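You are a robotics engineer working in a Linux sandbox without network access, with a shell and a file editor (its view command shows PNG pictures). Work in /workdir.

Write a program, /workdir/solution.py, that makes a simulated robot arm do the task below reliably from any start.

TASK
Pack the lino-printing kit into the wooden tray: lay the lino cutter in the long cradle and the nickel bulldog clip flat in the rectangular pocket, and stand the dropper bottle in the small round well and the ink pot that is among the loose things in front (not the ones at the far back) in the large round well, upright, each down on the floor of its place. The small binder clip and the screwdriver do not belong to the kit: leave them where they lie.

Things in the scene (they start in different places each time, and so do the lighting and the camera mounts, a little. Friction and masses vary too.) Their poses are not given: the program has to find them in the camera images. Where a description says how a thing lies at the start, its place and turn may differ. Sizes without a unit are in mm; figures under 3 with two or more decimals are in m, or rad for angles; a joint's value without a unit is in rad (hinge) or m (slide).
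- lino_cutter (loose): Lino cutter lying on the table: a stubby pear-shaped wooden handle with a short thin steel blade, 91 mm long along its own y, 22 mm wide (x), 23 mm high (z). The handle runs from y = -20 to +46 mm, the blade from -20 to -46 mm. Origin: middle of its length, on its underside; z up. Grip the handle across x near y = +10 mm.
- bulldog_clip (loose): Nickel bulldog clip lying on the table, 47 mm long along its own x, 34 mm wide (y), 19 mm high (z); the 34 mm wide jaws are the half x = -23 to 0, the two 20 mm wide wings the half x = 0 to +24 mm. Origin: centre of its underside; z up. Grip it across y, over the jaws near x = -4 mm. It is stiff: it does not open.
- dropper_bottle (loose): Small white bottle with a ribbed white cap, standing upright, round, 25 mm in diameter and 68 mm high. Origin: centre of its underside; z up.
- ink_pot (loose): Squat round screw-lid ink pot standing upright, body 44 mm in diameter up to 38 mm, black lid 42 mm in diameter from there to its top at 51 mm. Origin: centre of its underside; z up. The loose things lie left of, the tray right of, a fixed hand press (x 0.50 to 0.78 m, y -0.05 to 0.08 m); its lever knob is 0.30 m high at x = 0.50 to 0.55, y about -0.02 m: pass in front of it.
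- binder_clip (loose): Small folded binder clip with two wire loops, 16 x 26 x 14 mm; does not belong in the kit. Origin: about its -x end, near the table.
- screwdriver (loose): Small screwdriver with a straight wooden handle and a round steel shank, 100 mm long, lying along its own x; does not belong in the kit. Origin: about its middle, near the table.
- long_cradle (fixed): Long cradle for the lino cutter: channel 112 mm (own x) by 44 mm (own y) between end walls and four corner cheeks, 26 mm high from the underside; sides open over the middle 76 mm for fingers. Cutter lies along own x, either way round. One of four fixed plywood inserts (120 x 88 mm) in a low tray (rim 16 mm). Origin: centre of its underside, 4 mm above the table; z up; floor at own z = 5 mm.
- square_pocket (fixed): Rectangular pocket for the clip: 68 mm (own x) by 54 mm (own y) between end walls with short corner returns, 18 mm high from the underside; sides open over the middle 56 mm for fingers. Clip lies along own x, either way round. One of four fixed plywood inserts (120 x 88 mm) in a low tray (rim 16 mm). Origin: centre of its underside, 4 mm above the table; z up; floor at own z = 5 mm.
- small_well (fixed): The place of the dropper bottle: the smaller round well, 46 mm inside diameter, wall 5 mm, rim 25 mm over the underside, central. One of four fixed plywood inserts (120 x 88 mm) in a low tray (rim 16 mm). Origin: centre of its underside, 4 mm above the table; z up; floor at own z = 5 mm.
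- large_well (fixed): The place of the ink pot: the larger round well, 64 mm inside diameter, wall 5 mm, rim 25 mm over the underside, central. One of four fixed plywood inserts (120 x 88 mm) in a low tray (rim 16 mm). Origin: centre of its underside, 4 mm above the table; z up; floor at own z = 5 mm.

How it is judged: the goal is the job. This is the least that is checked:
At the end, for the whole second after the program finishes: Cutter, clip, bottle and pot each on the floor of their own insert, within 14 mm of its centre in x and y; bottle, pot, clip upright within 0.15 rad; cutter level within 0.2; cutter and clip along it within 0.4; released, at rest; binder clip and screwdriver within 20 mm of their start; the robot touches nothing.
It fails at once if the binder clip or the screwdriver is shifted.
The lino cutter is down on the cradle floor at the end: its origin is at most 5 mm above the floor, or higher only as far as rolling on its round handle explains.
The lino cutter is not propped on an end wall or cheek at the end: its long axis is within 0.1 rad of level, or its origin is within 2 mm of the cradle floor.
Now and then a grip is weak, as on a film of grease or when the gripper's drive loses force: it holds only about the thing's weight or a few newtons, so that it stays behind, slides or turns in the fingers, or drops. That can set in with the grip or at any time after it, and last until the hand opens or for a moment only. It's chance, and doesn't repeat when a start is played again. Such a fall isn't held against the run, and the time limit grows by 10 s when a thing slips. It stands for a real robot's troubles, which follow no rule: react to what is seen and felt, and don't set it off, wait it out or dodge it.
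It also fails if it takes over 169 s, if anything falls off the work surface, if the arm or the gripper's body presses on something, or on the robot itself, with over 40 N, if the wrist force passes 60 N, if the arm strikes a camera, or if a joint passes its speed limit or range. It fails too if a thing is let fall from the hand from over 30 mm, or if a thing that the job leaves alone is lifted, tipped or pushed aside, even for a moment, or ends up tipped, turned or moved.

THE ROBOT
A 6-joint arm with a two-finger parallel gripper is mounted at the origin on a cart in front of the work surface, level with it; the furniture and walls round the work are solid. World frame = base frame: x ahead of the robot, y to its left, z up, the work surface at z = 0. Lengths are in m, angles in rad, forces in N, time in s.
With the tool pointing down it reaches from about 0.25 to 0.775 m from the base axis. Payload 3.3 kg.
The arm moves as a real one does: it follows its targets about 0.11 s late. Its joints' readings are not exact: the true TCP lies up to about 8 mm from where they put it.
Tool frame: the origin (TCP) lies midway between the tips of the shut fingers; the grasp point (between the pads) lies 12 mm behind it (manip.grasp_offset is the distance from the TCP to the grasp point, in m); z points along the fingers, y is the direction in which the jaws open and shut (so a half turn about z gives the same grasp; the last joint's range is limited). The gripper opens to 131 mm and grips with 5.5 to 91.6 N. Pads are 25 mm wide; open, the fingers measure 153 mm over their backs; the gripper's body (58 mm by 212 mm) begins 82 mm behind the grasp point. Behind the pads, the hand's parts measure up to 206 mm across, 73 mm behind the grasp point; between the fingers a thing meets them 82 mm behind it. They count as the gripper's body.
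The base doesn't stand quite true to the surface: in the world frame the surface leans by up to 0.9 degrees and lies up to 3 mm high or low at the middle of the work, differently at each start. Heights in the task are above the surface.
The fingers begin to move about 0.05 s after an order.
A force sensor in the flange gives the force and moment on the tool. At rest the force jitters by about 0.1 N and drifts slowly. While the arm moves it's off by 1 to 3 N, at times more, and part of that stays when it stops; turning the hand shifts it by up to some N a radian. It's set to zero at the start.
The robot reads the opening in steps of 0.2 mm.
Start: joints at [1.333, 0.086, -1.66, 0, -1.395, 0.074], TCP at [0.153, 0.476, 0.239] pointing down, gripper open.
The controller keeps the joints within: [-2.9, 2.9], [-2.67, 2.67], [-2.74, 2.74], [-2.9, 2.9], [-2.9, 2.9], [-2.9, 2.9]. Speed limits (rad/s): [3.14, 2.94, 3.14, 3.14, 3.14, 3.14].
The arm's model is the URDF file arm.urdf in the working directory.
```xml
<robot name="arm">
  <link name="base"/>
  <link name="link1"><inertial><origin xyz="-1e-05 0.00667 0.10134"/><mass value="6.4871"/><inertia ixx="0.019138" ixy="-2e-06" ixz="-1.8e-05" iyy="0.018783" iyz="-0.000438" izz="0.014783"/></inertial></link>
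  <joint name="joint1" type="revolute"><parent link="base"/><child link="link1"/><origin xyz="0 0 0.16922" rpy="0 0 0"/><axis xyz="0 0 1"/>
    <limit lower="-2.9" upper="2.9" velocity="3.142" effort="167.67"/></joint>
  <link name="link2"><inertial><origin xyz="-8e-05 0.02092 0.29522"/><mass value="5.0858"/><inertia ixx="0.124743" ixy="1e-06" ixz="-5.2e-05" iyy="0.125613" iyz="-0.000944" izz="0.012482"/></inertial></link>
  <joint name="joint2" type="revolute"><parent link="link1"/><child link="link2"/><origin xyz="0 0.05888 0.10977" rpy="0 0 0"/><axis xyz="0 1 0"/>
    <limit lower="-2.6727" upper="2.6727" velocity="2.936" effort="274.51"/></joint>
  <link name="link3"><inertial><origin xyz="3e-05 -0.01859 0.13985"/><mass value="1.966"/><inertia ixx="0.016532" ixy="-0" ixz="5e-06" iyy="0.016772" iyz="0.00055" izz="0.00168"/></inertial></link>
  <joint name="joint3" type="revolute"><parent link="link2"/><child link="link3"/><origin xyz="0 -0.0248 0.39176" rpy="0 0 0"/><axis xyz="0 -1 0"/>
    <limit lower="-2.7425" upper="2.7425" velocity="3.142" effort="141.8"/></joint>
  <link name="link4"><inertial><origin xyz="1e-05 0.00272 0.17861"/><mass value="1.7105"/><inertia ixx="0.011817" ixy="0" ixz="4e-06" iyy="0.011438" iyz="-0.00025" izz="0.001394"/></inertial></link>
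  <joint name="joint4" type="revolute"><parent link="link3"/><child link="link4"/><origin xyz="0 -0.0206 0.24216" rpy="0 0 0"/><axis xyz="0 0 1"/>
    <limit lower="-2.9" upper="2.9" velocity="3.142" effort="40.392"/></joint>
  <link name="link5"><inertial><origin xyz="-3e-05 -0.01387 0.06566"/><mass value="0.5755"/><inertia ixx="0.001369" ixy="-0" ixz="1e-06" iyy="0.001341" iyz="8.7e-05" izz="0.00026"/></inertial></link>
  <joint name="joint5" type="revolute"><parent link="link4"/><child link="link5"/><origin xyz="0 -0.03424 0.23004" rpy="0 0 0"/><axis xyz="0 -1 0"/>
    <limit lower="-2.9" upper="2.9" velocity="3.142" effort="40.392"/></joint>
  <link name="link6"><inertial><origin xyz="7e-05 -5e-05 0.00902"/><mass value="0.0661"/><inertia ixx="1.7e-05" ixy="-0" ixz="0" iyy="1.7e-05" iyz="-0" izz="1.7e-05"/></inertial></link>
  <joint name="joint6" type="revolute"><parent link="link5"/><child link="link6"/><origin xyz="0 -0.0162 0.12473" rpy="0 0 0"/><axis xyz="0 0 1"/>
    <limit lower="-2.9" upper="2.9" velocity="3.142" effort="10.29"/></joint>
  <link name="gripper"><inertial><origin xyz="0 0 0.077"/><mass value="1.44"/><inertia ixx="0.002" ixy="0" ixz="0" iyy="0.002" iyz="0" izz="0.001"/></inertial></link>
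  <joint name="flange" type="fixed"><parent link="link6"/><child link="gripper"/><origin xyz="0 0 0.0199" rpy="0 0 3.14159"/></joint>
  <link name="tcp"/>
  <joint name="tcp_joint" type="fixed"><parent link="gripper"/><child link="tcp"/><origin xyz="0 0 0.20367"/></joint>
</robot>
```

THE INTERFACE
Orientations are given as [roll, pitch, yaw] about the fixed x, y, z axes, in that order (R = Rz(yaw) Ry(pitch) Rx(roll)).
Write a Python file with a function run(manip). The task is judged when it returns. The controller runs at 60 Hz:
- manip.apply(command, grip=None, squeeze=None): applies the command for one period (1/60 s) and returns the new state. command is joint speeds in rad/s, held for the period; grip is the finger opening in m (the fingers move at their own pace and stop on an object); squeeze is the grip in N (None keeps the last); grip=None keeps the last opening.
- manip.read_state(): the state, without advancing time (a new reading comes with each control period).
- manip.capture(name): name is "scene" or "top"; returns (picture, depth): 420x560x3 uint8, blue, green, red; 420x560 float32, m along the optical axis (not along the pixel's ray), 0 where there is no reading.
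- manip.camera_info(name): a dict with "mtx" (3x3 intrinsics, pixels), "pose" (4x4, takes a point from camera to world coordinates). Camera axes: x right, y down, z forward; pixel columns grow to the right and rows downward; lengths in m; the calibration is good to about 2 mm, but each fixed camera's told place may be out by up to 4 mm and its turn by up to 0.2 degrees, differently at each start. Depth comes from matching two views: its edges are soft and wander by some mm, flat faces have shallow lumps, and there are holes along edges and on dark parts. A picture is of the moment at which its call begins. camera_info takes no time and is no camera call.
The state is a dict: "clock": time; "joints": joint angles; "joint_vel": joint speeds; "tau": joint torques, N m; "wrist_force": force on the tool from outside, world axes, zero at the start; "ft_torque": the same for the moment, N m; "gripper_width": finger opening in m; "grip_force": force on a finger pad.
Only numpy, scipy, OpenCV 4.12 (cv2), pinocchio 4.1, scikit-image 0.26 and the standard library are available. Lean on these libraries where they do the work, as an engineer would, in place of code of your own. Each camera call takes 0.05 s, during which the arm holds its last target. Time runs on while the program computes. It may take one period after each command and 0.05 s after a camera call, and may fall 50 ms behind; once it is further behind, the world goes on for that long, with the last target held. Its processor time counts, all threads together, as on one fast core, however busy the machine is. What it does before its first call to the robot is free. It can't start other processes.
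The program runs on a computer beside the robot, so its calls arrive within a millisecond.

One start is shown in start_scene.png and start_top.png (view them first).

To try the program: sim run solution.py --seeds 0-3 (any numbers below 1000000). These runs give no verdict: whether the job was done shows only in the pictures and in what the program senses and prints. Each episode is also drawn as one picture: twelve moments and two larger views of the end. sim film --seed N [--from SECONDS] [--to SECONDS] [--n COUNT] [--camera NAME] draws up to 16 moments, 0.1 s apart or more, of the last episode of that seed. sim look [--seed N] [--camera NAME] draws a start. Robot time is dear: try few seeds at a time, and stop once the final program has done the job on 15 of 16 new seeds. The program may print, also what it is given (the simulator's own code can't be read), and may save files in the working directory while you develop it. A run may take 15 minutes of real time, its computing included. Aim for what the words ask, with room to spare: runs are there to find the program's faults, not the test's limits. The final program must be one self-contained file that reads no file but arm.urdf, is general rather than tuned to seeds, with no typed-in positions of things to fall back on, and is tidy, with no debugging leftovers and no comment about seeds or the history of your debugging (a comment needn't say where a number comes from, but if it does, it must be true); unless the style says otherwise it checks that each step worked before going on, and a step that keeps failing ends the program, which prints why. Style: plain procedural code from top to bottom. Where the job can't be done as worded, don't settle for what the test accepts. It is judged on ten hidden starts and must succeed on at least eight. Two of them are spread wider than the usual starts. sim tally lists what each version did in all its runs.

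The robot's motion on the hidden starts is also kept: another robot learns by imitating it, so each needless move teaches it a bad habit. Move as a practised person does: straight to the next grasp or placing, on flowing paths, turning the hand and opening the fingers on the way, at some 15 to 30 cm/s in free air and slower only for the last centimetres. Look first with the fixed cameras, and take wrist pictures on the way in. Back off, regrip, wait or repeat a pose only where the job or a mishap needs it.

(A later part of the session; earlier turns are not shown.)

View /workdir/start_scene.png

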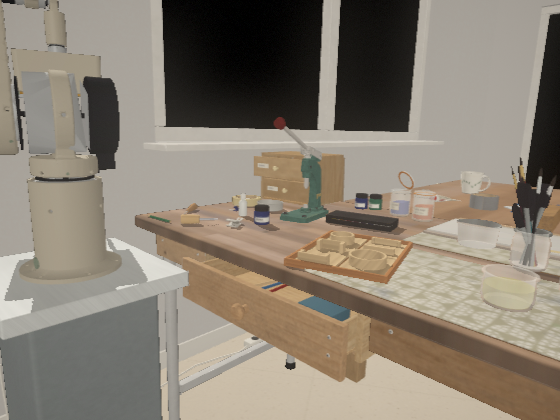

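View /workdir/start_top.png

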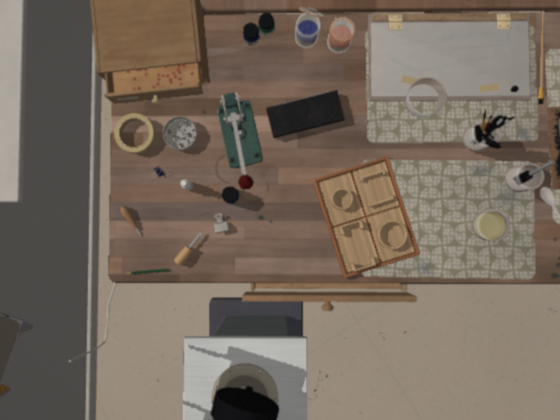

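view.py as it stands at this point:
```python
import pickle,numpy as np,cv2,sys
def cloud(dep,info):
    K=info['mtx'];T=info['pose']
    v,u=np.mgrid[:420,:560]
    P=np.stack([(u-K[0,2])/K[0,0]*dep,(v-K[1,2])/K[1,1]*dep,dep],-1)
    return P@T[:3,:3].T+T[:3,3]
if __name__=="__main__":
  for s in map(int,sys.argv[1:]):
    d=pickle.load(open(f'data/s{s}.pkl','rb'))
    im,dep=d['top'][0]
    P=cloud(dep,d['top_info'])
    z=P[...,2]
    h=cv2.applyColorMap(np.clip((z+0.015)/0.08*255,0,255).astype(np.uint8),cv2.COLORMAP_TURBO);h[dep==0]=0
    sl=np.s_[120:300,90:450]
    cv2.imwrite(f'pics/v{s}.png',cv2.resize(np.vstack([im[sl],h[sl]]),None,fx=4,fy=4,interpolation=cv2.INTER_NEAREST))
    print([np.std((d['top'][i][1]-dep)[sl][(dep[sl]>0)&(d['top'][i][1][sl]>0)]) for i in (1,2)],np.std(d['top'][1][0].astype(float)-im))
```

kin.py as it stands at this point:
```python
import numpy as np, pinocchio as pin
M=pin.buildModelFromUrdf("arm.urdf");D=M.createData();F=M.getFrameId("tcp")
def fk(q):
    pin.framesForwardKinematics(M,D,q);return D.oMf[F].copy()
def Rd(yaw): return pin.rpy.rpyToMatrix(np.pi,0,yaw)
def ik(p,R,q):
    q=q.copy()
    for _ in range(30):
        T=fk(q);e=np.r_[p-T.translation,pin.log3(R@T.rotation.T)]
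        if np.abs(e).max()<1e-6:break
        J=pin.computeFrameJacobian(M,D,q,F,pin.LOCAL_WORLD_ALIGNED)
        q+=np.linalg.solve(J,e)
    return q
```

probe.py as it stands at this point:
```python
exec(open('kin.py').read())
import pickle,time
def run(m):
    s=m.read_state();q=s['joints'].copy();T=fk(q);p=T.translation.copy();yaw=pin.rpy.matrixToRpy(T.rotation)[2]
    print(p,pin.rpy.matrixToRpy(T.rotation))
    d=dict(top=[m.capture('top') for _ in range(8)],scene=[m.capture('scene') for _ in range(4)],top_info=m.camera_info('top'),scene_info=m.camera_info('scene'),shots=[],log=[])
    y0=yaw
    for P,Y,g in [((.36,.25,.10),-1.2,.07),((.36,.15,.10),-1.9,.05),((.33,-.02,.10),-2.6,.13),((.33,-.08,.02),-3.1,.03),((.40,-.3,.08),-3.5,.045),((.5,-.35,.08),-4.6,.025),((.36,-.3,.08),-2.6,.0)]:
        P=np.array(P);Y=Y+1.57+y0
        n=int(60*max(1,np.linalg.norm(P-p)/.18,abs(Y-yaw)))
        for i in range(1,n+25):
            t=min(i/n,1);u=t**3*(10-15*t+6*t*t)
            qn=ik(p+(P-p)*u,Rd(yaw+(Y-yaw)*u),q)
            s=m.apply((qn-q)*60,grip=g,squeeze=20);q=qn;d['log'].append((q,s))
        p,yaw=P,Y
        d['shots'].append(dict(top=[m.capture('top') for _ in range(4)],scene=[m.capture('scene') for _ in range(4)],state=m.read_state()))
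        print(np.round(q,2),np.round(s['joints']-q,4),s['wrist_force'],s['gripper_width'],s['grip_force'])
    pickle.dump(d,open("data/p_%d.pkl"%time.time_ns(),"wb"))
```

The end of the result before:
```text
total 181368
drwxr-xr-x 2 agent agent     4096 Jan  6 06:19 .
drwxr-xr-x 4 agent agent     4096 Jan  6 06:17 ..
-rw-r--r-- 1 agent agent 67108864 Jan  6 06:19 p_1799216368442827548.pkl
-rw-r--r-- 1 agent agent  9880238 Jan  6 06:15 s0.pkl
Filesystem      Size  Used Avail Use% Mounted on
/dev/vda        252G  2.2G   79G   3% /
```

```bash
cd /workdir; python - <<'E'
s=open('probe.py').read()
s=s.replace("""    pickle.dump(d,open("data/p_%d.pkl"%time.time_ns(),"wb"))""","""    tag="data/p%d"%round(d['top_info']['pose'][0,3]*1e5)
    for i,x in enumerate(d.pop('shots')): pickle.dump(x,open(tag+"_%d.pkl"%i,"wb"))
    pickle.dump(d,open(tag+".pkl","wb"))""")
open('probe.py','w').write(s)
E
sim run probe.py --seeds 0-2 | grep seed; ls data
cat > v3.py <<'E'
from view import *
from kin import *
tag=sys.argv[1]
d=pickle.load(open(f'data/{tag}.pkl','rb'))
for cam in ('top','scene'):
  ims=[]
  for i in range(7):
    s=pickle.load(open(f'data/{tag}_{i}.pkl','rb'));T=fk(s['state']['joints'])
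    inf=d[cam+'_info'];Ti=np.linalg.inv(inf['pose'])
    def pr(p):
        c=inf['mtx']@(Ti@np.r_[T.act(np.array(p,float)),1])[:3];return c[:2]/c[2]
    im,dep=s[cam][0];u,v=pr([0,0,-.12]).astype(int)
    z=dep-np.linalg.norm((Ti@np.r_[T.act(np.array([0,0,-.12])),1])[2])
    h=cv2.applyColorMap(np.clip((z+0.15)/0.3*255,0,255).astype(np.uint8),cv2.COLORMAP_TURBO);h[dep==0]=0
    o=[]
    for a in (im,h):
        a=cv2.resize(cv2.getRectSubPix(a,(161,161),(int(u),int(v))),None,fx=3,fy=3,interpolation=cv2.INTER_CUBIC)
        for p in [(0,0,0)]+[(x,y,z) for x in(-.029,.029) for y in(-.106,.106) for z in(-.0935,-.185)]:
            cv2.circle(a,tuple(((pr(p)-[u,v]+80)*3+1).round().astype(int)),2,(0,0,255),-1)
        o.append(a)
    ims.append(np.hstack(o))
  ims.append(ims[0]*0)
  cv2.imwrite(f'pics/h_{cam}.png',np.vstack([np.hstack(ims[i:i+2]) for i in (0,2,4,6)]))
E
python v3.py p41805
```

View /workdir/pics/h_top.png

View /workdir/pics/h_scene.png

```text
seed 0: ran (16.73 s)
seed 1: ran (16.79 s, 0.06 s of it while the program computed)
seed 2: ran (16.78 s, 0.05 s of it while the program computed)
seed 0 drawn, picture: /workdir/pics/film_16_0.png
seed 1 drawn, picture: /workdir/pics/film_16_1.png
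seed 2 drawn, picture: /workdir/pics/film_16_2.png
p40084.pkl
p40084_0.pkl
p40084_1.pkl
p40084_2.pkl
p40084_3.pkl
p40084_4.pkl
p40084_5.pkl
p40084_6.pkl
p41805.pkl
p41805_0.pkl
p41805_1.pkl
p41805_2.pkl
p41805_3.pkl
p41805_4.pkl
p41805_5.pkl
p41805_6.pkl
p43669.pkl
p43669_0.pkl
p43669_1.pkl
p43669_2.pkl
p43669_3.pkl
p43669_4.pkl
p43669_5.pkl
p43669_6.pkl
s0.pkl
s1.pkl
s10.pkl
s11.pkl
s2.pkl
s3.pkl
s4.pkl
s5.pkl
s6.pkl
s7.pkl
s8.pkl
s9.pkl
```

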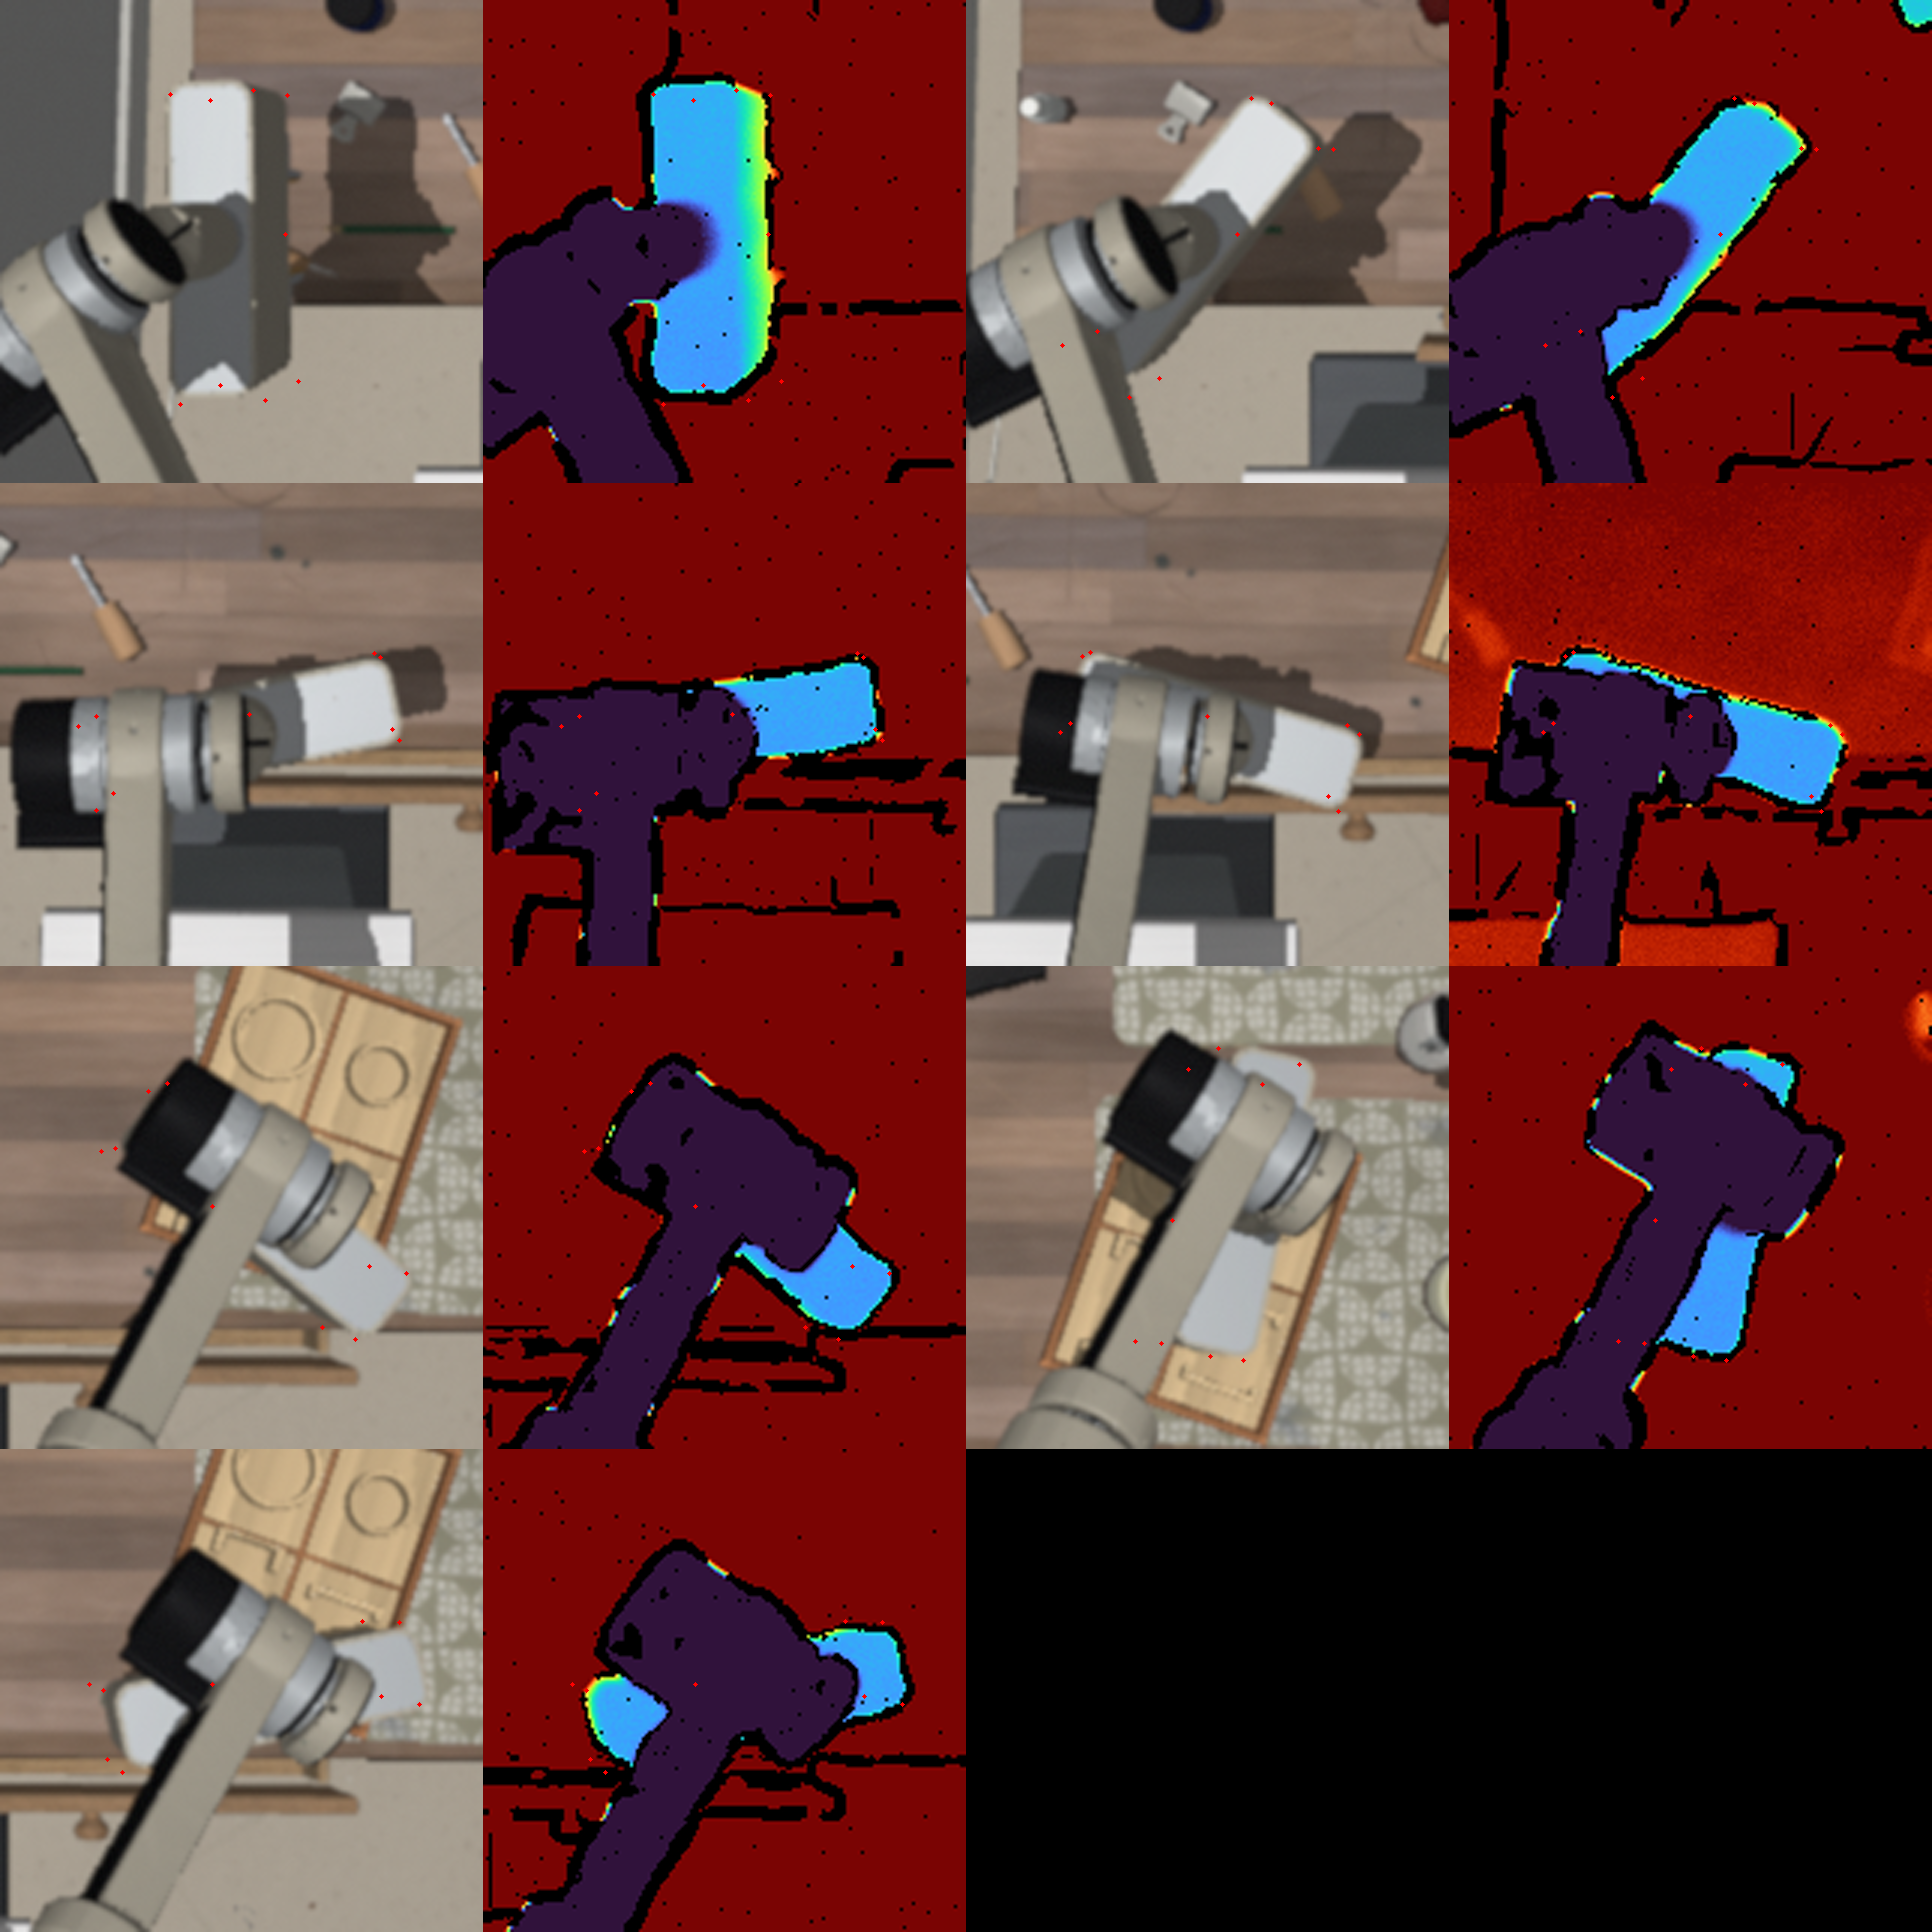

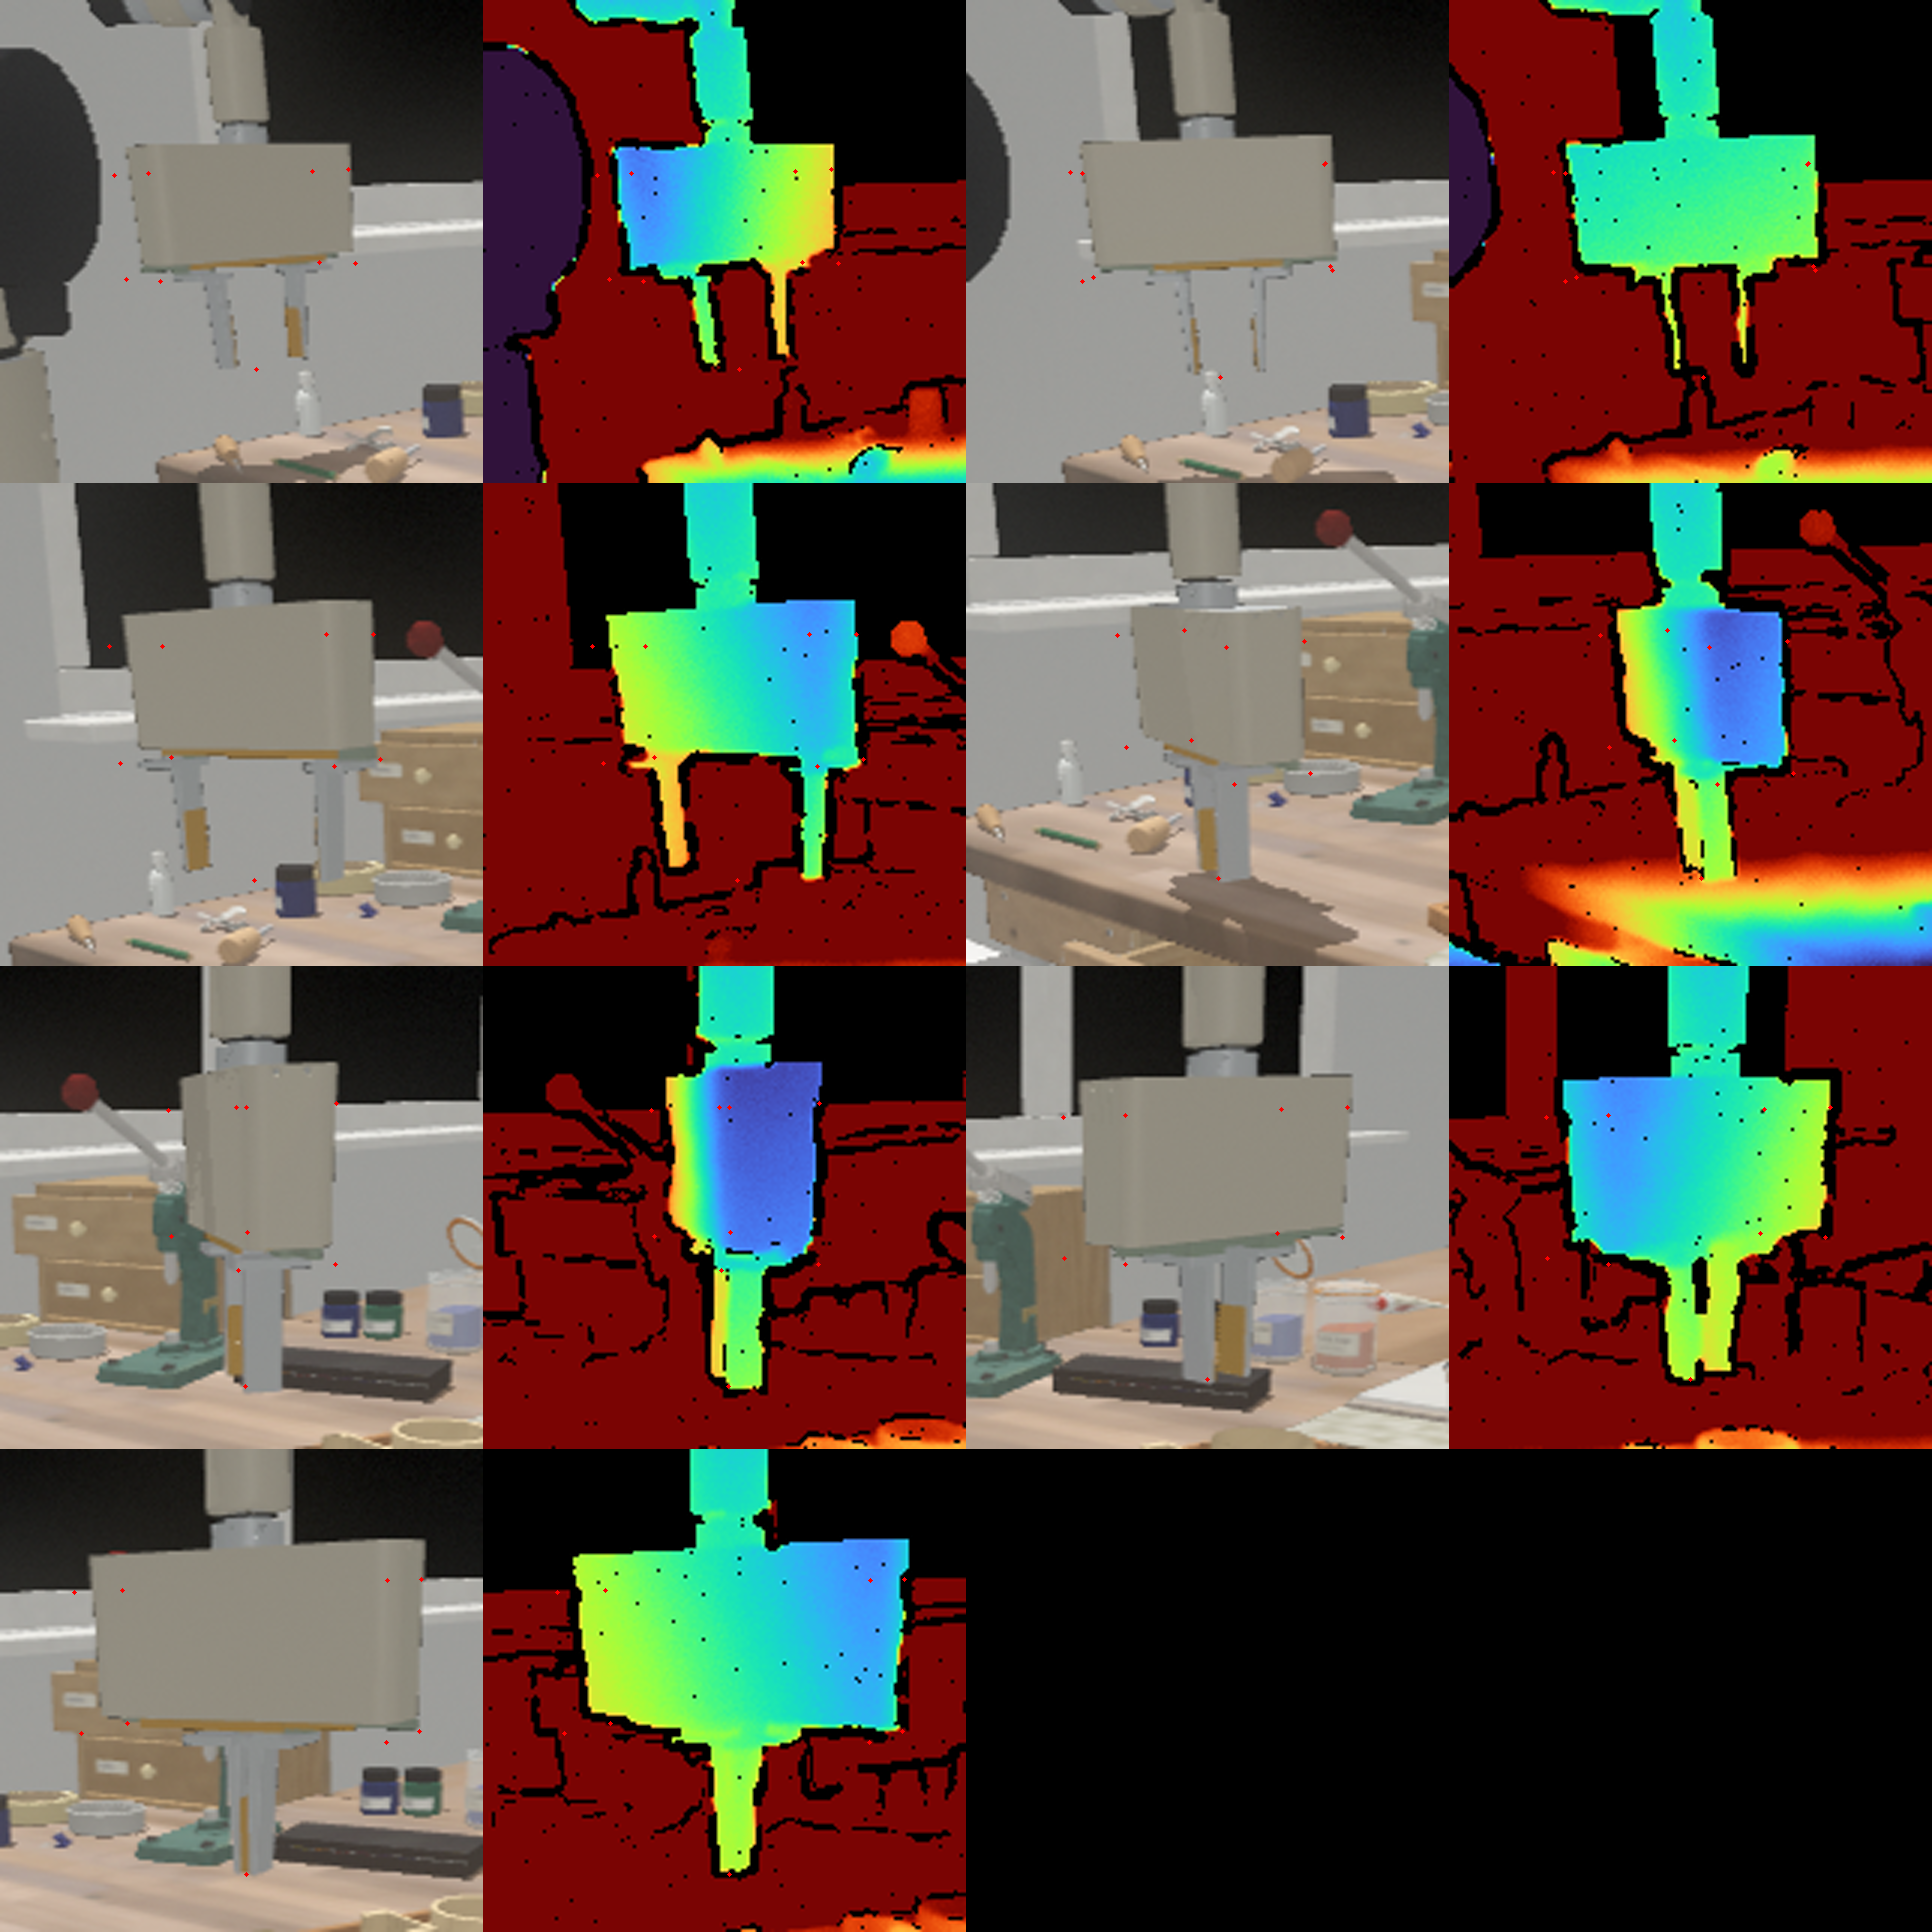

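```bash
cd /workdir; cat > v4.py <<'E'
from view import *
from kin import *
rows=[]
for tag in ('p41805','p43669','p40084'):
  d=pickle.load(open(f'data/{tag}.pkl','rb'));inf=d['top_info'];Ti=np.linalg.inv(inf['pose'])
  dep=np.array([x[1] for x in d['top']]);dep[dep==0]=np.nan
  P=cloud(np.nanmean(dep,0),inf);m=(P[...,0]>.3)&(P[...,0]<.6)&(P[...,1]<.33)&(P[...,1]>-.2)&(abs(P[...,2])<.02)
  A=np.c_[P[m][:,:2]-[.45,0],np.ones(m.sum())];z=P[m][:,2];k=np.ones(len(z),bool)
  for _ in range(4): c=np.linalg.lstsq(A[k],z[k])[0];k=abs(A@c-z)<.004
  print(tag,'plane',c,np.std((A@c-z)[k]))
  dep=np.array([x[1] for x in d['scene']]);dep[dep==0]=np.nan
  P=cloud(np.nanmean(dep,0),d['scene_info']);m=(P[...,0]>.3)&(P[...,0]<.6)&(P[...,1]<.33)&(P[...,1]>-.2)&(abs(P[...,2])<.02)
  A=np.c_[P[m][:,:2]-[.45,0],np.ones(m.sum())];z=P[m][:,2];k=np.ones(len(z),bool)
  for _ in range(4): c=np.linalg.lstsq(A[k],z[k])[0];k=abs(A@c-z)<.004
  print(tag,'plane scene',c,np.std((A@c-z)[k]))
  ims=[]
  for i in range(7):
    s=pickle.load(open(f'data/{tag}_{i}.pkl','rb'));T=fk(s['state']['joints'])
    im,dep=s['top'][0]
    L=(cloud(dep,inf)-T.translation)@T.rotation
    m=(abs(L[...,0])<.02)&(abs(L[...,1])<.09)&(abs(L[...,1])>.045)&(abs(L[...,2]+.2037)<.015)
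    z=np.median(L[m][:,2]);print(i,m.sum(),round(z,4),L[m][:,2].std().round(4))
    yy,xx=np.mgrid[-.125:.125:.0005,-.06:.06:.0005]
    W=np.stack([xx,yy,xx*0+z],-1)@T.rotation.T+T.translation
    C=(W@Ti[:3,:3].T+Ti[:3,3])@inf['mtx'].T;uv=(C[...,:2]/C[...,2:]).astype(np.float32)
    a=cv2.remap(im,uv,None,cv2.INTER_CUBIC)
    cv2.rectangle(a,(120-58,250-200),(120+58,250+200),(0,0,255),1)
    ims.append(a)
  rows.append(np.hstack(ims))
cv2.imwrite('pics/rect.png',np.vstack(rows))
E
python v4.py 2>&1 | grep -v -i warn
```

View /workdir/pics/rect.png

```text
  P=cloud(np.nanmean(dep,0),inf);m=(P[...,0]>.3)&(P[...,0]<.6)&(P[...,1]<.33)&(P[...,1]>-.2)&(abs(P[...,2])<.02)
  P=cloud(np.nanmean(dep,0),d['scene_info']);m=(P[...,0]>.3)&(P[...,0]<.6)&(P[...,1]<.33)&(P[...,1]>-.2)&(abs(P[...,2])<.02)
p41805 plane [-0.00055887  0.01027548  0.00302171] 0.0014601711068749762
p41805 plane scene [-0.00110497  0.01505444  0.00641343] 0.0011985888968347284
0 879 -0.2054 0.002
1 598 -0.2057 0.0026
2 445 -0.2051 0.0021
3 387 -0.2058 0.0022
4 331 -0.2051 0.0026
5 338 -0.2053 0.003
6 341 -0.2054 0.0034
p43669 plane [-0.01554158  0.00283897 -0.00257098] 0.00145732464291695
p43669 plane scene [-0.00972139  0.00475429  0.00031788] 0.0012955887366498326
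0 885 -0.2035 0.002
1 565 -0.2035 0.0027
2 443 -0.2033 0.0019
3 398 -0.2018 0.0026
4 272 -0.2012 0.0031
5 388 -0.2009 0.0038
6 378 -0.2022 0.0036
p40084 plane [ 0.00585598  0.01050572 -0.00200215] 0.0015913522372686894
p40084 plane scene [ 0.00518726  0.01558962 -0.00016772] 0.0013093337582125587
0 842 -0.2045 0.0022
1 592 -0.2035 0.0028
2 422 -0.2038 0.0022
3 367 -0.2032 0.0024
4 385 -0.2034 0.0024
5 392 -0.2033 0.0027
6 314 -0.2027 0.004
```

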